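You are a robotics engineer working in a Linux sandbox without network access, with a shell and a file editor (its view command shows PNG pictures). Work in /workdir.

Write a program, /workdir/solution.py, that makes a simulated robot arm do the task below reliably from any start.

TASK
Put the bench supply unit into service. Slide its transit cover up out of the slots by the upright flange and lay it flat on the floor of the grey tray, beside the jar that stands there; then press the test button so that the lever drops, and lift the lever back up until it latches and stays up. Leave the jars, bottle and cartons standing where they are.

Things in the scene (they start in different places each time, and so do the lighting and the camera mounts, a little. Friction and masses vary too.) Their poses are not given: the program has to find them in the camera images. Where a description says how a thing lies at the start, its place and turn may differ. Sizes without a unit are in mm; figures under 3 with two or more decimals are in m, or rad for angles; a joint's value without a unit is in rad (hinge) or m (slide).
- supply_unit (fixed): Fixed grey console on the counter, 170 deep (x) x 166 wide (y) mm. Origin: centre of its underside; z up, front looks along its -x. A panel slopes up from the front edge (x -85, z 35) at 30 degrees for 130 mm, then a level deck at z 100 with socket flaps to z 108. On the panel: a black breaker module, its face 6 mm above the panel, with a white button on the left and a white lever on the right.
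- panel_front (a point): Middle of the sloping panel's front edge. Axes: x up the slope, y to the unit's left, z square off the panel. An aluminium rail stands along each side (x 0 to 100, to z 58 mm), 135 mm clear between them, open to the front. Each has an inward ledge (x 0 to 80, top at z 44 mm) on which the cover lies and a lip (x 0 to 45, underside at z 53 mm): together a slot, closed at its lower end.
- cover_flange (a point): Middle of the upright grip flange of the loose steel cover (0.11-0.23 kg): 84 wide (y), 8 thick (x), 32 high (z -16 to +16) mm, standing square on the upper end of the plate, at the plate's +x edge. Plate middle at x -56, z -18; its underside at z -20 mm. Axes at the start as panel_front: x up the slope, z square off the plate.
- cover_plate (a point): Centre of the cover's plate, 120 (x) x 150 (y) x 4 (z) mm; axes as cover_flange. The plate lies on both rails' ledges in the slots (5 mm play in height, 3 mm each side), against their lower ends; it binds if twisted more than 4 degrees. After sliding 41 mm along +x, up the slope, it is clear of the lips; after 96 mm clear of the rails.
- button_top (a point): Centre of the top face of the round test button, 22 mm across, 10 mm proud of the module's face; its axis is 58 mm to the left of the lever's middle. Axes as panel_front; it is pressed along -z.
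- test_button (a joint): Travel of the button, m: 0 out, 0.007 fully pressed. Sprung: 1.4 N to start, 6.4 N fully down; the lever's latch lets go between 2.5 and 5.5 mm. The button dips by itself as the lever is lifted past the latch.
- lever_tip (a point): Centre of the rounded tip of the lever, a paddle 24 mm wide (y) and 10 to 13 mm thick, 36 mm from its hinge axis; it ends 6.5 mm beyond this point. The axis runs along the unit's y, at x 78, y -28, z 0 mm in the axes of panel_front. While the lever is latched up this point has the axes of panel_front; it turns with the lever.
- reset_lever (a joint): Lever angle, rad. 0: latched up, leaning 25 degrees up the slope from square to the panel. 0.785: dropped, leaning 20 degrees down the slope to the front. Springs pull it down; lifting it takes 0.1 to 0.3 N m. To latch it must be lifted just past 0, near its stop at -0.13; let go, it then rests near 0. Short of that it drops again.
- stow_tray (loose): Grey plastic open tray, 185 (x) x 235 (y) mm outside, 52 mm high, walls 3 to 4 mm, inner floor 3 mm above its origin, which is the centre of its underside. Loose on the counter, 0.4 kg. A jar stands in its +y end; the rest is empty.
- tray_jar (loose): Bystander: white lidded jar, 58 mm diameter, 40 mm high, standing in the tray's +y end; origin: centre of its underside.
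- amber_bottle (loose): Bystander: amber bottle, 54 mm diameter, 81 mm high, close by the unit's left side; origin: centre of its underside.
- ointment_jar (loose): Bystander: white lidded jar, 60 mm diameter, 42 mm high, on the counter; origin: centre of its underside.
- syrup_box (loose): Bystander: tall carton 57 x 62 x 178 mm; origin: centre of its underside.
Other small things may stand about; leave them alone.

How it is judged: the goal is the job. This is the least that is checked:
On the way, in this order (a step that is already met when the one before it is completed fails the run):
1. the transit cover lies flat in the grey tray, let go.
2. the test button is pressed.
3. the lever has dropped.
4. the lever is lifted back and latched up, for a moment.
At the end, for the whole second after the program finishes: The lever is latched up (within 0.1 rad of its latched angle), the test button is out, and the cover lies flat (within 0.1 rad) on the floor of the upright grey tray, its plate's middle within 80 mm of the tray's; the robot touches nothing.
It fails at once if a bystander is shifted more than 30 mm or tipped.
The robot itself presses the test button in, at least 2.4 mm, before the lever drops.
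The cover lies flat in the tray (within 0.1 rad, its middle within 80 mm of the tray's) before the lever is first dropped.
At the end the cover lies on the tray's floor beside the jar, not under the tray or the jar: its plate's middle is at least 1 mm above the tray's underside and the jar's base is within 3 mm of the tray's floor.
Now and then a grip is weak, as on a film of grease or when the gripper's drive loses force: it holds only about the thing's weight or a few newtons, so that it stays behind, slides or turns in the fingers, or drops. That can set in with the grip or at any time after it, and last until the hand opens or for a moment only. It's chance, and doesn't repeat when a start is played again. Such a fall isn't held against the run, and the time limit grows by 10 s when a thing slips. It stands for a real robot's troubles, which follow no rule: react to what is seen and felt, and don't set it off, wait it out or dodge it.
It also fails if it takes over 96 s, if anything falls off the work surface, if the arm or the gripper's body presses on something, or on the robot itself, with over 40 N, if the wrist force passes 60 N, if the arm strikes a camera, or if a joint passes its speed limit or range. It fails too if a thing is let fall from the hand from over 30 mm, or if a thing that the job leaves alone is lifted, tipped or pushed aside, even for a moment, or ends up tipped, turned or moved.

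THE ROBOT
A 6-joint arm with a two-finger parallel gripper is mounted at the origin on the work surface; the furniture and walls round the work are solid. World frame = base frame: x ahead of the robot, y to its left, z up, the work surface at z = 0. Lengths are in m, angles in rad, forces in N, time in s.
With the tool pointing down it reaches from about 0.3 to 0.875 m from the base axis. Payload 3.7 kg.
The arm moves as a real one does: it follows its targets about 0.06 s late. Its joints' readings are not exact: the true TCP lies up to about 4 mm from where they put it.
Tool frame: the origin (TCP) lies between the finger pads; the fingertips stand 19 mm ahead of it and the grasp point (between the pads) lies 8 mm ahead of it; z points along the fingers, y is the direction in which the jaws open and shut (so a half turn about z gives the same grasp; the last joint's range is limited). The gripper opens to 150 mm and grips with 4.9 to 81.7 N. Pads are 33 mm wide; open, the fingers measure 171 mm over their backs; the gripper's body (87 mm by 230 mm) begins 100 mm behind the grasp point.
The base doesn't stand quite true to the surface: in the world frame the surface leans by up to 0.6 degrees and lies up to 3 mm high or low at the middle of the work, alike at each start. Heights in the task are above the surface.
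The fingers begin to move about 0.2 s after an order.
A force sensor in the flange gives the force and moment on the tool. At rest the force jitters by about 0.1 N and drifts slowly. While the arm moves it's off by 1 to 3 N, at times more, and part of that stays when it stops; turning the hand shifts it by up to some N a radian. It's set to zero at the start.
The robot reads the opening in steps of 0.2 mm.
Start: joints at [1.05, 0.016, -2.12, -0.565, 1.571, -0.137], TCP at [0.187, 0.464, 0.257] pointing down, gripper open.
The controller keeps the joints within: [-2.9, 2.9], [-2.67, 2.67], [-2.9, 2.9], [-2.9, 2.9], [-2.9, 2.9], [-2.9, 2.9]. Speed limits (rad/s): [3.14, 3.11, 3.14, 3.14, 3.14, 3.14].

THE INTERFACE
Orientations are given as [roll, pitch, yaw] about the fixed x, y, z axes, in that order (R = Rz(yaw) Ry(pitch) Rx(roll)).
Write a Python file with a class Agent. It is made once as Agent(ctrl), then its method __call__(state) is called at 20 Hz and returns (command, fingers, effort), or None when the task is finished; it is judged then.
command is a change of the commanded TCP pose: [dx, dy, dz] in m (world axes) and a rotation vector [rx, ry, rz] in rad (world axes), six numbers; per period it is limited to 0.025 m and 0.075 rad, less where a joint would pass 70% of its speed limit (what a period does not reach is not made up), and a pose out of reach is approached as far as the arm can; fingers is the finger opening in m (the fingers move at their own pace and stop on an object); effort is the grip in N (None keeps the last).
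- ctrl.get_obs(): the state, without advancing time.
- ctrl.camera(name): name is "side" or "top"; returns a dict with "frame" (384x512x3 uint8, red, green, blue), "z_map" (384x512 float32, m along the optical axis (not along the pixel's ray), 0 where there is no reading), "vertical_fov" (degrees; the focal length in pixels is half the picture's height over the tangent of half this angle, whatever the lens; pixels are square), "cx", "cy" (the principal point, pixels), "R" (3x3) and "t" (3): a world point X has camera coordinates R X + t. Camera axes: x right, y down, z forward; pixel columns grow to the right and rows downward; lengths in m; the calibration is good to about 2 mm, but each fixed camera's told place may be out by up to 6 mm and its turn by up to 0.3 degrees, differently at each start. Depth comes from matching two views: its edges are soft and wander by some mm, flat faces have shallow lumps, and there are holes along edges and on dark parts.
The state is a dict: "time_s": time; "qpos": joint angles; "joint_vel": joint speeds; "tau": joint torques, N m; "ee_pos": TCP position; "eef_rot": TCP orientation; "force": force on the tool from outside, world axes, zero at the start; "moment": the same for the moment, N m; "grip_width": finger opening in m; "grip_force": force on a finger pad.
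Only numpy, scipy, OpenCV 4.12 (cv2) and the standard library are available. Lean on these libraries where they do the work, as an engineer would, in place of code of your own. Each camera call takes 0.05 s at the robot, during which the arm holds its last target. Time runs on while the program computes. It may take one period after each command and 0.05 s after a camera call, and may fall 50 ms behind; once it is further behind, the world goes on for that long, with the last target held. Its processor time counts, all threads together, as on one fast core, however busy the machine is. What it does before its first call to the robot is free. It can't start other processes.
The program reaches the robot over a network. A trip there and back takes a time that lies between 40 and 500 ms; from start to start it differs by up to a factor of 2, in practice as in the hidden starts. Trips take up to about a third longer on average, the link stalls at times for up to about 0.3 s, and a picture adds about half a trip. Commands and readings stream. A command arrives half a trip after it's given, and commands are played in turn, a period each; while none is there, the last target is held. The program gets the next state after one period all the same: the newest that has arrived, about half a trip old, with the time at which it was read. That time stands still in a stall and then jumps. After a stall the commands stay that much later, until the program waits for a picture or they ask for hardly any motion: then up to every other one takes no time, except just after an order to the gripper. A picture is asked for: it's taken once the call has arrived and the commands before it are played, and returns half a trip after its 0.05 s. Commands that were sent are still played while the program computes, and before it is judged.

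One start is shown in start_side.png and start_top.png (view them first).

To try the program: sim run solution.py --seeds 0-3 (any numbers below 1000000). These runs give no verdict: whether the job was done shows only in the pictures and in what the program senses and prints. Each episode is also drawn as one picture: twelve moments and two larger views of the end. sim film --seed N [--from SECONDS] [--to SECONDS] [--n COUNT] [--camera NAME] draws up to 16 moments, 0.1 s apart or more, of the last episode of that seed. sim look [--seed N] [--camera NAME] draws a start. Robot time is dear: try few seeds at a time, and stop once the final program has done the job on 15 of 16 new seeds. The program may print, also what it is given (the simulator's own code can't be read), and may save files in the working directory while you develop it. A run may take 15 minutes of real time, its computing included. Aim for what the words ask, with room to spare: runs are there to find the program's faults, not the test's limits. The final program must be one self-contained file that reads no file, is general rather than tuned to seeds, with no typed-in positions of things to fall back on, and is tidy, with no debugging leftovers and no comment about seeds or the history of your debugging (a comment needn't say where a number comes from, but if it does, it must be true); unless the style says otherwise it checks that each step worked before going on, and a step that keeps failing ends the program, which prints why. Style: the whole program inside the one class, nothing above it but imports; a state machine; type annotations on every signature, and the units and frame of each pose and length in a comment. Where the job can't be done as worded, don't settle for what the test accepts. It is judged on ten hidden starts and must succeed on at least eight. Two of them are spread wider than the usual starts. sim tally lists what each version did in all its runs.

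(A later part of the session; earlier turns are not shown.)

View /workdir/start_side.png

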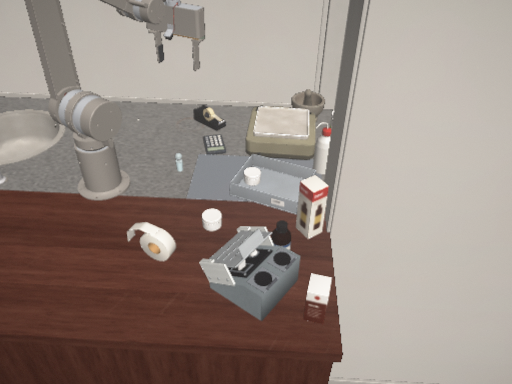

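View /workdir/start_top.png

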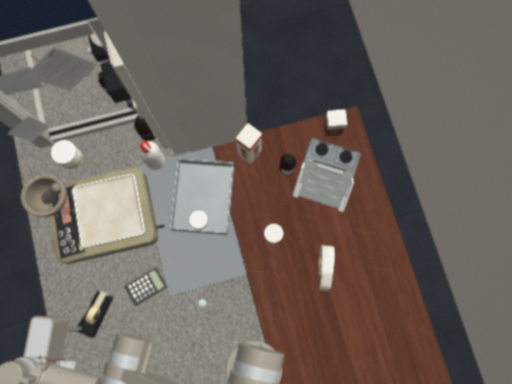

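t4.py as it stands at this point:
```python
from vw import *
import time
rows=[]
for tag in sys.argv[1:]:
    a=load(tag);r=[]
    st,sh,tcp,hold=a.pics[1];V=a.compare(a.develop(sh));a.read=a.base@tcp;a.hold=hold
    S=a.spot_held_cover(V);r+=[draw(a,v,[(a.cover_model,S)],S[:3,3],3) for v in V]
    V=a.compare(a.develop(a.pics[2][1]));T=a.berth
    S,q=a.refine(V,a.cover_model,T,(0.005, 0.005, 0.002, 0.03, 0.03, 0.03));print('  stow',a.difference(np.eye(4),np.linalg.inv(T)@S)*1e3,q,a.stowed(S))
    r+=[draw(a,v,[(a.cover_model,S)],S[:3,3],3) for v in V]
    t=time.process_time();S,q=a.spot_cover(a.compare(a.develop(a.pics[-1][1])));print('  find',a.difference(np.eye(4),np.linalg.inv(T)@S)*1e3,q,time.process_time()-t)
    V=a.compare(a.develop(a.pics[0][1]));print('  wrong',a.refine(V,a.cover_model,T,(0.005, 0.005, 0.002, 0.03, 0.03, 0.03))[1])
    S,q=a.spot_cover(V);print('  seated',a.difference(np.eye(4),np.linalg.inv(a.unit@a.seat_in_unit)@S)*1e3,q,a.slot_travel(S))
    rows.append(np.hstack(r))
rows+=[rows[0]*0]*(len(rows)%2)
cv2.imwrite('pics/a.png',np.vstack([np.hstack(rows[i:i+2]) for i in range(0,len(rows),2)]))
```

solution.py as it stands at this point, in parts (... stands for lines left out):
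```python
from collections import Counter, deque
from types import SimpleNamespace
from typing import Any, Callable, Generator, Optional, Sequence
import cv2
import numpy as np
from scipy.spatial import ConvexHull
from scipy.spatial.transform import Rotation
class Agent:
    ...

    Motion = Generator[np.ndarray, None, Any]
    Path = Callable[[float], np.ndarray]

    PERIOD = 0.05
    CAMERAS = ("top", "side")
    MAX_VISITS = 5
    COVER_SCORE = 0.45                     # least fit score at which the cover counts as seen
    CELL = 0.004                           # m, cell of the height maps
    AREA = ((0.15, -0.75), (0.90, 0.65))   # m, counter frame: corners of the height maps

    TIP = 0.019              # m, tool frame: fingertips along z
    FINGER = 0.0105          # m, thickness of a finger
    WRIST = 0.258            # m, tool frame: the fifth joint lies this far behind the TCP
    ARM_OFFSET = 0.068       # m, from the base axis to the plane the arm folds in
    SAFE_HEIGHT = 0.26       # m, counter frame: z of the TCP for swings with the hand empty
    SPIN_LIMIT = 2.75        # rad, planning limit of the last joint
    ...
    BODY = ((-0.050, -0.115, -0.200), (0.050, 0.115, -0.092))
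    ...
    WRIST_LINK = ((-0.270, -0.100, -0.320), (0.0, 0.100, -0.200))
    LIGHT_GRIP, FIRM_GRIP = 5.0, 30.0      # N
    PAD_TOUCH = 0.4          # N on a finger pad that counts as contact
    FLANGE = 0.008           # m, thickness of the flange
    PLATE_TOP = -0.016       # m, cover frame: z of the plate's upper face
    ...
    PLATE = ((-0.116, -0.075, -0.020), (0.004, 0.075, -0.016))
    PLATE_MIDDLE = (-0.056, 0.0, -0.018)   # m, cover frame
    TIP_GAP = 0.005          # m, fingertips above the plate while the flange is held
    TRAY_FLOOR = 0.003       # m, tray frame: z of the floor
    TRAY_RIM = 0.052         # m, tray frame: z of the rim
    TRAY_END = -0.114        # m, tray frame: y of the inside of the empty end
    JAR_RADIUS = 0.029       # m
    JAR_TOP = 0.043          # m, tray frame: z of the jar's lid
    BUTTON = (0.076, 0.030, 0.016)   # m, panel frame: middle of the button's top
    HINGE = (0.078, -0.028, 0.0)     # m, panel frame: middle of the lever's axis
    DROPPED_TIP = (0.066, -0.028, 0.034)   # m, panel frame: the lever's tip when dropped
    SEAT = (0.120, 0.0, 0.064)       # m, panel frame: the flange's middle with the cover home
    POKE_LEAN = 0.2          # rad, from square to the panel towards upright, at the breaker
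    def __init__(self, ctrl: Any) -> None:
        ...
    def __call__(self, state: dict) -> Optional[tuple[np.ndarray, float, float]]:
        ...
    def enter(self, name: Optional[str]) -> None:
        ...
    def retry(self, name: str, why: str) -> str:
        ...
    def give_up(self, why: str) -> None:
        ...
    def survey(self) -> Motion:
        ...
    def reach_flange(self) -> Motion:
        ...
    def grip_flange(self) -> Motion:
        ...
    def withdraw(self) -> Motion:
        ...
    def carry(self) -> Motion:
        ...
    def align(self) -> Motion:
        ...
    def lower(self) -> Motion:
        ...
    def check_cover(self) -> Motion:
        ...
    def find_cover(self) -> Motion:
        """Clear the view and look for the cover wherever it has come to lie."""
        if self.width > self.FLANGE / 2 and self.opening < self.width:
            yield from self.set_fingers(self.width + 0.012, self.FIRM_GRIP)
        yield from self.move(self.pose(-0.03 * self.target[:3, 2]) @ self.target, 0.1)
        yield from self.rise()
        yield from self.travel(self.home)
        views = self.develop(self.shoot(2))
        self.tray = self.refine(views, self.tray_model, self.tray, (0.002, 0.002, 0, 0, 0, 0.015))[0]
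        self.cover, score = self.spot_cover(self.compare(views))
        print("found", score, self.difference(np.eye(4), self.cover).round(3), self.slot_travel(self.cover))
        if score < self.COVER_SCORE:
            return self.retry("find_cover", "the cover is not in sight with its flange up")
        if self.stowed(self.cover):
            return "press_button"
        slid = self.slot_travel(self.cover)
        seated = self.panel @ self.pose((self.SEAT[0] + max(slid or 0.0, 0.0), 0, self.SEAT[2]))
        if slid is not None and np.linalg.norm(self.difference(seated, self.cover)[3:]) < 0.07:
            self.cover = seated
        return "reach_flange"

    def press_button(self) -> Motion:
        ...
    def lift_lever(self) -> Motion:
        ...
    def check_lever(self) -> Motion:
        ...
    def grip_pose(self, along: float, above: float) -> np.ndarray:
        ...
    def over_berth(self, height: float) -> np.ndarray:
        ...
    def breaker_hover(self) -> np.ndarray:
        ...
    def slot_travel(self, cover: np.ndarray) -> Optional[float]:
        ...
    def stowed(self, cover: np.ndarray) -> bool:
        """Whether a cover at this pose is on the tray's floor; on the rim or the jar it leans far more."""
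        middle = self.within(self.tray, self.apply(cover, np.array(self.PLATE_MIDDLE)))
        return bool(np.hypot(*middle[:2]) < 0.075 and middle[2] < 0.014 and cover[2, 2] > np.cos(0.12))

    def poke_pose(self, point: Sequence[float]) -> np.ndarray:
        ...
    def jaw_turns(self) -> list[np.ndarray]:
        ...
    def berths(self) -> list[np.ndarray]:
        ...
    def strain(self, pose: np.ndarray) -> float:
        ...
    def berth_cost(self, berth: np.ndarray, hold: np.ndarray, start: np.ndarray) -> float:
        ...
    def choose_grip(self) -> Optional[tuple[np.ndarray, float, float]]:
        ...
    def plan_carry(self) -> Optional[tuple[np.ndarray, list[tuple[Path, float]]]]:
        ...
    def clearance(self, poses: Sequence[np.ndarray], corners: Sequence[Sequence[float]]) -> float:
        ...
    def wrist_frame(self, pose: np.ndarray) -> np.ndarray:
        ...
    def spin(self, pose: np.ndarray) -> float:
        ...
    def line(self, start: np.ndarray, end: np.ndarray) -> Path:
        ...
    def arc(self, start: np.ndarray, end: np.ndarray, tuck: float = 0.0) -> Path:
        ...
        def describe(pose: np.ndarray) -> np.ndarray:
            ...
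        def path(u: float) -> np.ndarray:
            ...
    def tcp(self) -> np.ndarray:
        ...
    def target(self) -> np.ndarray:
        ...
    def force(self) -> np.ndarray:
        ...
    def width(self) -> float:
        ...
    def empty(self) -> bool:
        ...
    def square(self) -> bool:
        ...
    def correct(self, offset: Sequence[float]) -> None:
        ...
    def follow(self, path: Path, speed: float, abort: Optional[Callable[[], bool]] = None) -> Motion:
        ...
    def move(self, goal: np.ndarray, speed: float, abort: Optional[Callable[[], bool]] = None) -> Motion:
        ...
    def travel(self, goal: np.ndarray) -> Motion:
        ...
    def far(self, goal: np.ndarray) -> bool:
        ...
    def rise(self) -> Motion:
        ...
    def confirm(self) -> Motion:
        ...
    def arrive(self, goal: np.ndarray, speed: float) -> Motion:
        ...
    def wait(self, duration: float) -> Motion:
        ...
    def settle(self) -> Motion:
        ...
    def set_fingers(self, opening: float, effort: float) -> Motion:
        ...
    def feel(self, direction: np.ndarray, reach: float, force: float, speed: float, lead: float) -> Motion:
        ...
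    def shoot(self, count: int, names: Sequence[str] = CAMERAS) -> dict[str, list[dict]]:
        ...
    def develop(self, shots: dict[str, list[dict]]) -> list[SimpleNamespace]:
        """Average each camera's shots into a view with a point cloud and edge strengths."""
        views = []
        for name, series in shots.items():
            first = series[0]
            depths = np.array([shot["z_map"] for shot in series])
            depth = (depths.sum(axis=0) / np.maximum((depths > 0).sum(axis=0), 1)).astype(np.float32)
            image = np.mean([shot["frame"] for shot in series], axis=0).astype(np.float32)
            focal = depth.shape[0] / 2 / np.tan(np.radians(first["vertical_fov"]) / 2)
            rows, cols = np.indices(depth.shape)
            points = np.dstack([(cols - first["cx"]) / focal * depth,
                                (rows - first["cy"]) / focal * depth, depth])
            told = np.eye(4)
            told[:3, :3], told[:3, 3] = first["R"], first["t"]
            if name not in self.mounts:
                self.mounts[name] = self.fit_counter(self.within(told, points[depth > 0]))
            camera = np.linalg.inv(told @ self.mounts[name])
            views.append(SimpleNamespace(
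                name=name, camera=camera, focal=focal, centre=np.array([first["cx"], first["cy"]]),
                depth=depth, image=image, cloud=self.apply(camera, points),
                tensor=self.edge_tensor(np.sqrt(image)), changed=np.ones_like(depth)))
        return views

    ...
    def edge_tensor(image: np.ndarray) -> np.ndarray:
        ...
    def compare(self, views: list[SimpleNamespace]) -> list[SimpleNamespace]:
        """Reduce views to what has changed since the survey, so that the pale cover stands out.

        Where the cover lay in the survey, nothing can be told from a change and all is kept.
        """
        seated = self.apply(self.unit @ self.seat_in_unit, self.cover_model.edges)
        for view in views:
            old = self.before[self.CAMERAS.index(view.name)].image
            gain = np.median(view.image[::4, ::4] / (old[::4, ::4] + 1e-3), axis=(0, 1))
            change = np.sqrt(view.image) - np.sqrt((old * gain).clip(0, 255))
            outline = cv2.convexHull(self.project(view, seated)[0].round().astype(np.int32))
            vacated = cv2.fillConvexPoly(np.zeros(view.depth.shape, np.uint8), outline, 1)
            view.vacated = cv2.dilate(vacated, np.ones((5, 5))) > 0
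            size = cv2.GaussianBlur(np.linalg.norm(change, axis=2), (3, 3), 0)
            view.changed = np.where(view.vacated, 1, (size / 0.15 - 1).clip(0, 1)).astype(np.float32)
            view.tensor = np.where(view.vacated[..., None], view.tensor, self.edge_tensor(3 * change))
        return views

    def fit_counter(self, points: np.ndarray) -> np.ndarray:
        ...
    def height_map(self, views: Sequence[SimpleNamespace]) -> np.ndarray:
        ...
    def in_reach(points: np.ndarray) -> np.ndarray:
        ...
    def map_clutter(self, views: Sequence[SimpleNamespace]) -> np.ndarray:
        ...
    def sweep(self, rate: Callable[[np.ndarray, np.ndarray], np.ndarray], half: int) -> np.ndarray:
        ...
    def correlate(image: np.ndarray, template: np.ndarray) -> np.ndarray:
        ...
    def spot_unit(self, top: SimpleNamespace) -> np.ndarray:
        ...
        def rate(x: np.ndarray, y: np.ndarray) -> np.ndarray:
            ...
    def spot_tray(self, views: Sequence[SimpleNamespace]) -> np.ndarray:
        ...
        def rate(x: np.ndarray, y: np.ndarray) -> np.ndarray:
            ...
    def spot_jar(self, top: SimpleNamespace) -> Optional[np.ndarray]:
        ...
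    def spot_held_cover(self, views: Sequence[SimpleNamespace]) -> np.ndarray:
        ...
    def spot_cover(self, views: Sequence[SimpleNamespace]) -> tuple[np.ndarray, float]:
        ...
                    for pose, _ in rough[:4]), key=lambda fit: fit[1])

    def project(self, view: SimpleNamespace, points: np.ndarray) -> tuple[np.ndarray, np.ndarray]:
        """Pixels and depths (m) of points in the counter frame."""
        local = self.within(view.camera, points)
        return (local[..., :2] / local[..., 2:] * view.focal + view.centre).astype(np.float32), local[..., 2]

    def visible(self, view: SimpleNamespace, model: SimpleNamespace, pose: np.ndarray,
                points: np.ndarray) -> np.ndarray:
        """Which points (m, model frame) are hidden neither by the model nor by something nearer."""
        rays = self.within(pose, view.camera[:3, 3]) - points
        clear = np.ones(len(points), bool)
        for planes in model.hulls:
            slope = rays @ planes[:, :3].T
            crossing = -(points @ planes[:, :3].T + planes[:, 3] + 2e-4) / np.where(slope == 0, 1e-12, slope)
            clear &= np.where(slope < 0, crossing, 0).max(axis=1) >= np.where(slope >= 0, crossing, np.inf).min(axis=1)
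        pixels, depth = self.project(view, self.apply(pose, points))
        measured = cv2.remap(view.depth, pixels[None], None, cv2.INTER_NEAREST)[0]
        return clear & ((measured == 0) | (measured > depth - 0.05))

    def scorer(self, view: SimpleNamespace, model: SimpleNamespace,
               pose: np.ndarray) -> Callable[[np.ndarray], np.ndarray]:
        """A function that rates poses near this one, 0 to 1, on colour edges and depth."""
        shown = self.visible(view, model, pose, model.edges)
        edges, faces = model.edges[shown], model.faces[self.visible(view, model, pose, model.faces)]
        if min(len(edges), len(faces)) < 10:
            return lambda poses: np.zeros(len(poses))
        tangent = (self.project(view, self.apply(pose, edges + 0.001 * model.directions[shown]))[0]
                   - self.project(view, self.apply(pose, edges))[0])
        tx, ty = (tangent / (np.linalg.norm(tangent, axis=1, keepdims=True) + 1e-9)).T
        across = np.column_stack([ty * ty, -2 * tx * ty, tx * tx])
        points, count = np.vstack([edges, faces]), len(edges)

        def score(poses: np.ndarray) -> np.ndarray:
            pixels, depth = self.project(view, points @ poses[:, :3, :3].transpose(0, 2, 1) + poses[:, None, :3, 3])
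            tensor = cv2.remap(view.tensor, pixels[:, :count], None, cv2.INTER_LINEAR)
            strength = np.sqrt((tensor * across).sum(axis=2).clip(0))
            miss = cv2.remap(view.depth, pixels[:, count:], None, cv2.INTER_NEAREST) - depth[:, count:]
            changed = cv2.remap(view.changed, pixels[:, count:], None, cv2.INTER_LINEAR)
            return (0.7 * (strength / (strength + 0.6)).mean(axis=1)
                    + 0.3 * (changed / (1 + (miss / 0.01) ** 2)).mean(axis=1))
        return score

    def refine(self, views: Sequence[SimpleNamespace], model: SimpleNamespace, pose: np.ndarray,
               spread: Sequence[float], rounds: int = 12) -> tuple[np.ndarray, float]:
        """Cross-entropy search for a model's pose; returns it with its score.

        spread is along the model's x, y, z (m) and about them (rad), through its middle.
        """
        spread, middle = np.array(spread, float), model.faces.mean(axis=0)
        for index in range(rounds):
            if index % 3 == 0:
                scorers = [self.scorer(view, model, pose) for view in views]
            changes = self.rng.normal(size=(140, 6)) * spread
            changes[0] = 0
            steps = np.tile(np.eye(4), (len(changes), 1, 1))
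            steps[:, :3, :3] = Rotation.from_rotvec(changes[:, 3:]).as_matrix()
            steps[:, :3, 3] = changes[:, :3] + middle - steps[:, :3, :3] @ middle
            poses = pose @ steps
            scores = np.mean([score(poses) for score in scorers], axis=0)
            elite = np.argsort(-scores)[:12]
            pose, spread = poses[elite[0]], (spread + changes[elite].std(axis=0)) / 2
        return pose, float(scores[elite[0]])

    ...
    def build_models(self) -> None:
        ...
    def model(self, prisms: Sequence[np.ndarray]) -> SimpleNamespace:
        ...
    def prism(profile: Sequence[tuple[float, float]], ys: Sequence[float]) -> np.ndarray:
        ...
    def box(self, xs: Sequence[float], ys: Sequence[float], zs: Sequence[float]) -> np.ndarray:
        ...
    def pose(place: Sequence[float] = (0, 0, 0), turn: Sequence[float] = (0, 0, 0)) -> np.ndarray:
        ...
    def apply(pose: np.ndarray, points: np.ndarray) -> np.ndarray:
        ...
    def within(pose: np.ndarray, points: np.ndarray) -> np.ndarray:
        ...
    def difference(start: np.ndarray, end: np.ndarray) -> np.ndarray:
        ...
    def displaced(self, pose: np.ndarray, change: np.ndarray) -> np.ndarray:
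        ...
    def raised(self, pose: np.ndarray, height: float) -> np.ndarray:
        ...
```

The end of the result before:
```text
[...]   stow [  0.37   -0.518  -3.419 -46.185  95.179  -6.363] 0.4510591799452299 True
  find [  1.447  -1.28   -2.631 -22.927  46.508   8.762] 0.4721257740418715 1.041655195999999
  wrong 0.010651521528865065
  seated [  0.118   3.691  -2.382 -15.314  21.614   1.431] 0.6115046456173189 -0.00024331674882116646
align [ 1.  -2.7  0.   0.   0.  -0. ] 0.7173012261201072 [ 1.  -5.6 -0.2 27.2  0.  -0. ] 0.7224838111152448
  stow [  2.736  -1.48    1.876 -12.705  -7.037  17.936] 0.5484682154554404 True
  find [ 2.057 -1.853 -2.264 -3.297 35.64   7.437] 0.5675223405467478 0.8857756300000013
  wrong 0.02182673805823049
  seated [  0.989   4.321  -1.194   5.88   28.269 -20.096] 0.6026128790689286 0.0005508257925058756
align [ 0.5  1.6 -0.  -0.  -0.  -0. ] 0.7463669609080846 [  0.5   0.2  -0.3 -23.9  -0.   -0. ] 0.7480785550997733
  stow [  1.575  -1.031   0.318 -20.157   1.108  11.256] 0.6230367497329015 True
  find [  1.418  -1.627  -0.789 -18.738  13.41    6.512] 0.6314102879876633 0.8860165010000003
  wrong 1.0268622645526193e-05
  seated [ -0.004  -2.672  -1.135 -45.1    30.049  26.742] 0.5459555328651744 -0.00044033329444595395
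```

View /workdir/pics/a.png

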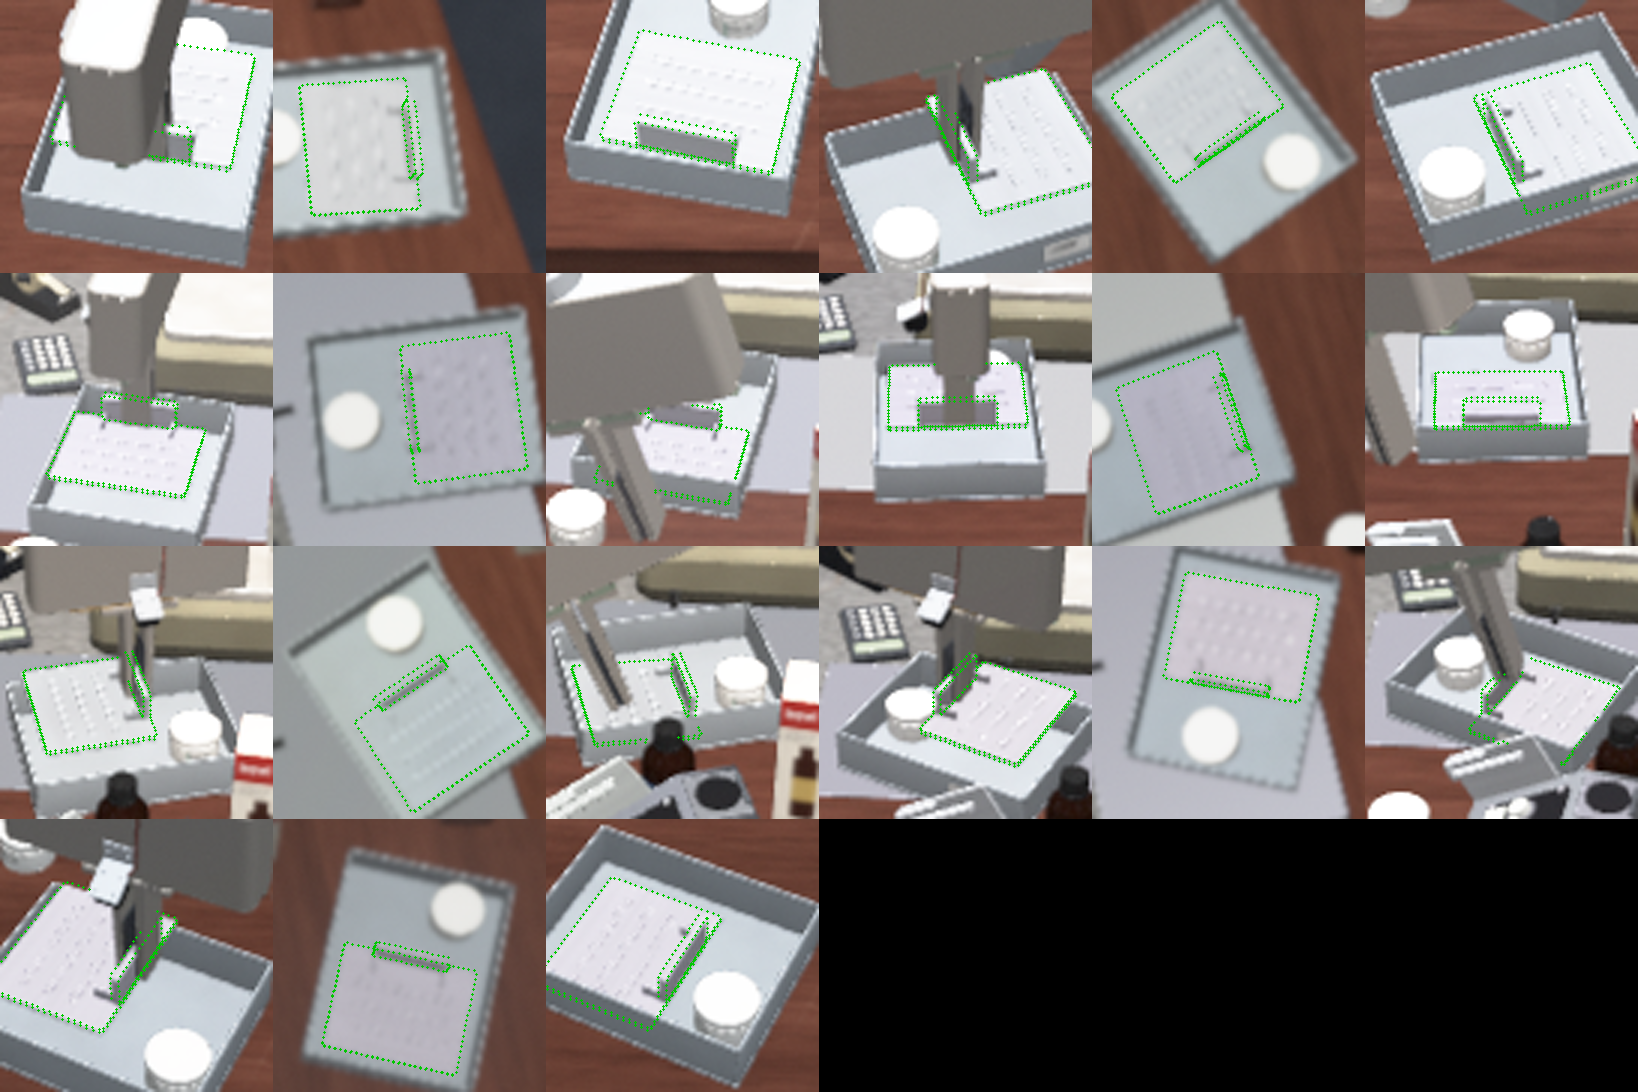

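```bash
cd /workdir; python3 - <<'E'
import pickle,glob,numpy as np
for f in glob.glob('data/r*.pkl'):
    L=pickle.load(open(f,'rb'))['log'];V=np.array([abs(l[1]['joint_vel']) for l in L]);o={}
    for l,v in zip(L,V):o[l[0]]=np.maximum(o.get(l[0],0),v)
    print({k:(int(v.argmax())+1,round(float(v.max()),2)) for k,v in o.items() if v.max()>1.5})
s=open('solution.py').read()
def rep(a,b):
    global s
    assert s.count(a)==1,a
    s=s.replace(a,b)
def between(a,b,new):
    global s
    i=s.index(a);j=s.index(b,i);s=s[:i]+new+s[j:]
between("    def visible(","    def scorer(",'''    def visible(self, view: SimpleNamespace, model: SimpleNamespace, pose: np.ndarray,
                points: np.ndarray) -> np.ndarray:
        """Which points (m, model frame) are hidden neither by known solids nor by something far nearer."""
        placed = self.apply(pose, points)
        pixels, depth = self.project(view, placed)
        measured = cv2.remap(view.depth, pixels[None], None, cv2.INTER_NEAREST)[0]
        clear = (measured == 0) | (measured > depth - 0.05)
        for hulls, frame in [(model.hulls, pose), *view.screens]:
            starts = self.within(frame, placed)
            rays = self.within(frame, view.camera[:3, 3]) - starts
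            for planes in hulls:
                slope = rays @ planes[:, :3].T
                crossing = -(starts @ planes[:, :3].T + planes[:, 3] + 2e-4) / np.where(slope == 0, 1e-12, slope)
                enters = np.where(slope < 0, crossing, 0).max(axis=1)
                clear &= enters >= np.where(slope >= 0, crossing, np.inf).min(axis=1)
        return clear

''')
rep("changed=np.ones_like(depth)))","changed=np.ones_like(depth), screens=[]))")
rep("""self.edge_tensor(3 * change))
""","""self.edge_tensor(3 * change))
            view.screens = [(self.tray_model.hulls[1:], self.tray)]  # the tray's walls
""")
rep("COVER_SCORE = 0.45","COVER_SCORE = 0.40")
rep("middle[2] < 0.014 and cover[2, 2] > np.cos(0.12)","middle[2] < 0.015 and cover[2, 2] > np.cos(0.16)")
rep("[3:]) < 0.07:","[3:]) < 0.1:")
# weight the views by how much of the model they show
rep('''               pose: np.ndarray) -> Callable[[np.ndarray], np.ndarray]:
        """A function that rates poses near this one, 0 to 1, on colour edges and depth."""''','''               pose: np.ndarray) -> tuple[Callable[[np.ndarray], np.ndarray], int]:
        """A function that rates poses near this one, 0 to 1, on colour edges and depth; and its weight."""''')
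rep("return lambda poses: np.zeros(len(poses))","return (lambda poses: np.zeros(len(poses))), 1")
rep("""        return score

""","""        return score, count

""")
rep("scorers = [self.scorer(view, model, pose) for view in views]","scorers, weights = zip(*(self.scorer(view, model, pose) for view in views))")
rep("np.mean([score(poses) for score in scorers], axis=0)","np.average([score(poses) for score in scorers], axis=0, weights=weights)")
open('solution.py','w').write(s)
E
OMP_NUM_THREADS=1 python3 t4.py $(ls data/r*.pkl | sed 's/[^0-9]//g') | grep -v -e wrong -e align
cat > drop.txt <<'E'
_B2=Agent
class Agent(_B2):
    n=0;done=False
    def __call__(s,st):
        r=_B2.__call__(s,st)
        if r is not None and (s.state==WHEN[0] or s.n):
            s.n+=1
            if WHEN[1]<=s.n<WHEN[1]+8: r=(r[0],WHEN[2],r[2])
        return r
E
cat > drop.sh <<'E'
(cat solution.py wrap.txt; echo "WHEN=$2"; cat drop.txt) > drop.py; sim run drop.py --seeds $1
E
bash drop.sh 7 "('withdraw',48,.016)"; bash drop.sh 8 "('carry',38,.016)"
```

```text
{'carry': (4, 2.2)}
{'carry': (4, 2.2)}
{'carry': (4, 2.01)}
{'carry': (4, 1.91)}
{'carry': (4, 2.2)}
{'carry': (4, 2.2)}
{}
  stow [ -5.277  -1.577  -2.733 -14.009   5.026 -28.403] 0.6590586598003298 True
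  find [ -5.252  -2.146  -1.774  -5.999  -4.312 -37.494] 0.6579465814473825 1.1545693469999998
  seated [  1.904  -3.584  -1.146 -39.506  38.189  23.797] 0.5247342002023325 0.0013427890414922771
  stow [ 0.721  0.74  -2.079 10.364 24.421 -0.468] 0.6731555095576752 True
  find [ 0.995  0.228 -3.056 -9.367 34.316 -1.842] 0.6721838634505828 0.8120150340000003
  seated [  1.21   -4.501   0.605 -40.072  11.367  32.608] 0.5273359024556774 0.0010862792653390917
  stow [ -0.28   -1.486   4.504  25.621 -52.285  -5.818] 0.546101915542566 True
  find [  0.453  -1.666   1.918  25.132 -16.556  -5.289] 0.5611013884972381 0.7799572429999992
  seated [ -1.274   1.019  -2.846  16.136  23.011 -16.685] 0.593086631742111 -0.0016387867296351285
  stow [ -0.383   1.343  -2.007 -35.041  32.984   1.728] 0.527383889018118 True
  find [ -1.165   1.751  -2.473 -42.723  26.413   4.413] 0.5373203697221389 0.8135165389999992
  seated [ -2.111   4.193  -4.483  -1.555  28.29  -29.368] 0.5802887989527186 -0.0025236441562367117
  stow [  0.288  -1.644  -1.075 -42.728  54.943 -13.597] 0.5093823594629644 True
  find [ -3.724  -2.118  -1.773 -30.355  27.477 -42.004] 0.524909360415181 0.870355502999999
  seated [  0.118   3.691  -2.382 -15.314  21.614   1.431] 0.611426591246352 -0.00024331674882116646
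  stow [  2.442  -1.109   1.945 -24.267 -20.4    14.261] 0.6450139119244742 True
  find [ 2.006 -1.571 -1.473 -8.717 17.519  6.112] 0.6423237823277343 0.8367018850000001
  seated [  0.971   4.281  -1.398   6.375  34.781 -17.801] 0.602616823381973 0.0004345189240749026
  stow [ 1.521 -2.636 -0.726 -4.097 14.386  2.971] 0.6947516856626996 True
  find [  1.63   -1.941  -0.913 -10.262   9.372   5.29 ] 0.7026392691091197 0.8999820809999992
  seated [ -0.105  -2.567  -1.149 -43.846  30.307  26.499] 0.5452765085035991 -0.0005456245393140801
seed 7: stopped at 35.17 s: the arm or the gripper's body pressed on something with over 40 N (gripper body/arm wrist3 on partition_left_c0) (35.17 s, 1.84 s of it while the program computed)
  peaks (forces smoothed over 0.04 s; joint_speed as a share of its limit): {'wrist_N': 64.84, 'joint_speed': 0.66}
  printed:
    correct [ 0.      0.     -0.0009]
    correct [0.0007 0.     0.    ]
    carry room 0.029678090588694736
    25.0 s: the cover slipped out on the way; going to 'find_cover'
    found 0.721472572682354 [ 0.565 -0.455  0.125  0.012  0.114 -0.296] None
seed 7 drawn, picture: /workdir/pics/film_21_7.png
1 run
seed 8: ran (81.22 s, 2.96 s of it while the program computed)
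  peaks (forces smoothed over 0.04 s; joint_speed as a share of its limit): {'wrist_N': 23.32, 'joint_speed': 0.7}
  printed:
    correct [ 0.      0.     -0.0003]
    correct [0. 0. 0.]
    carry room 0.02659702438668256
    22.9 s: the cover slipped out on the way; going to 'find_cover'
    resync [-2.20202274e-03  8.89380541e-04  5.66421031e-04  1.82098016e-02
      4.63182270e-02  9.72690012e-05]
    found 0.7222199979909077 [ 0.537 -0.449  0.044  0.604  0.09  -1.38 ] None
    correct [-0.0003  0.      0.    ]
    carry room 0.06306905346571227
    align [ 3.2 -0.6  0.   0.   0.  -0. ] 0.668030486870552 [ 3.2 -0.7  0.4  5.2  0.   0. ] 0.6767921106248488
    floor 0.005073591874776823
    stowed [ 0.2  0.1 -7.  59.6 12.6 14.7] 0.6839403914215213
    button -0.00028581466463654774 0.006465333273437453 5.888614909764523
    stop 0.010478118403829876
    lever 83.82031 237.93228
    79.3 s: the cover is stowed and the lever is latched
    TAG 32089041 reach_flange 0.0, grip_flange 14.5, withdraw 16.7, carry 19.8, find_cover 22.9, reach_flange 29.2, grip_flange 42.8, withdraw 44.5, carry 46.1, align 49.4, lower 50.6, check_cover 57.8, press_button 60.5, lift_lever 67.7, check_lever 75.8, None 79.3
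    qmax [1.07 0.82 2.72 2.25 2.08 1.5 ] jar [-0.034  0.079] unit [ 0.549 -0.098] tray [ 0.52  -0.436]
seed 8 drawn, picture: /workdir/pics/film_22_8.png
1 run
```

View /workdir/pics/film_21_7.png

View /workdir/pics/film_22_8.png

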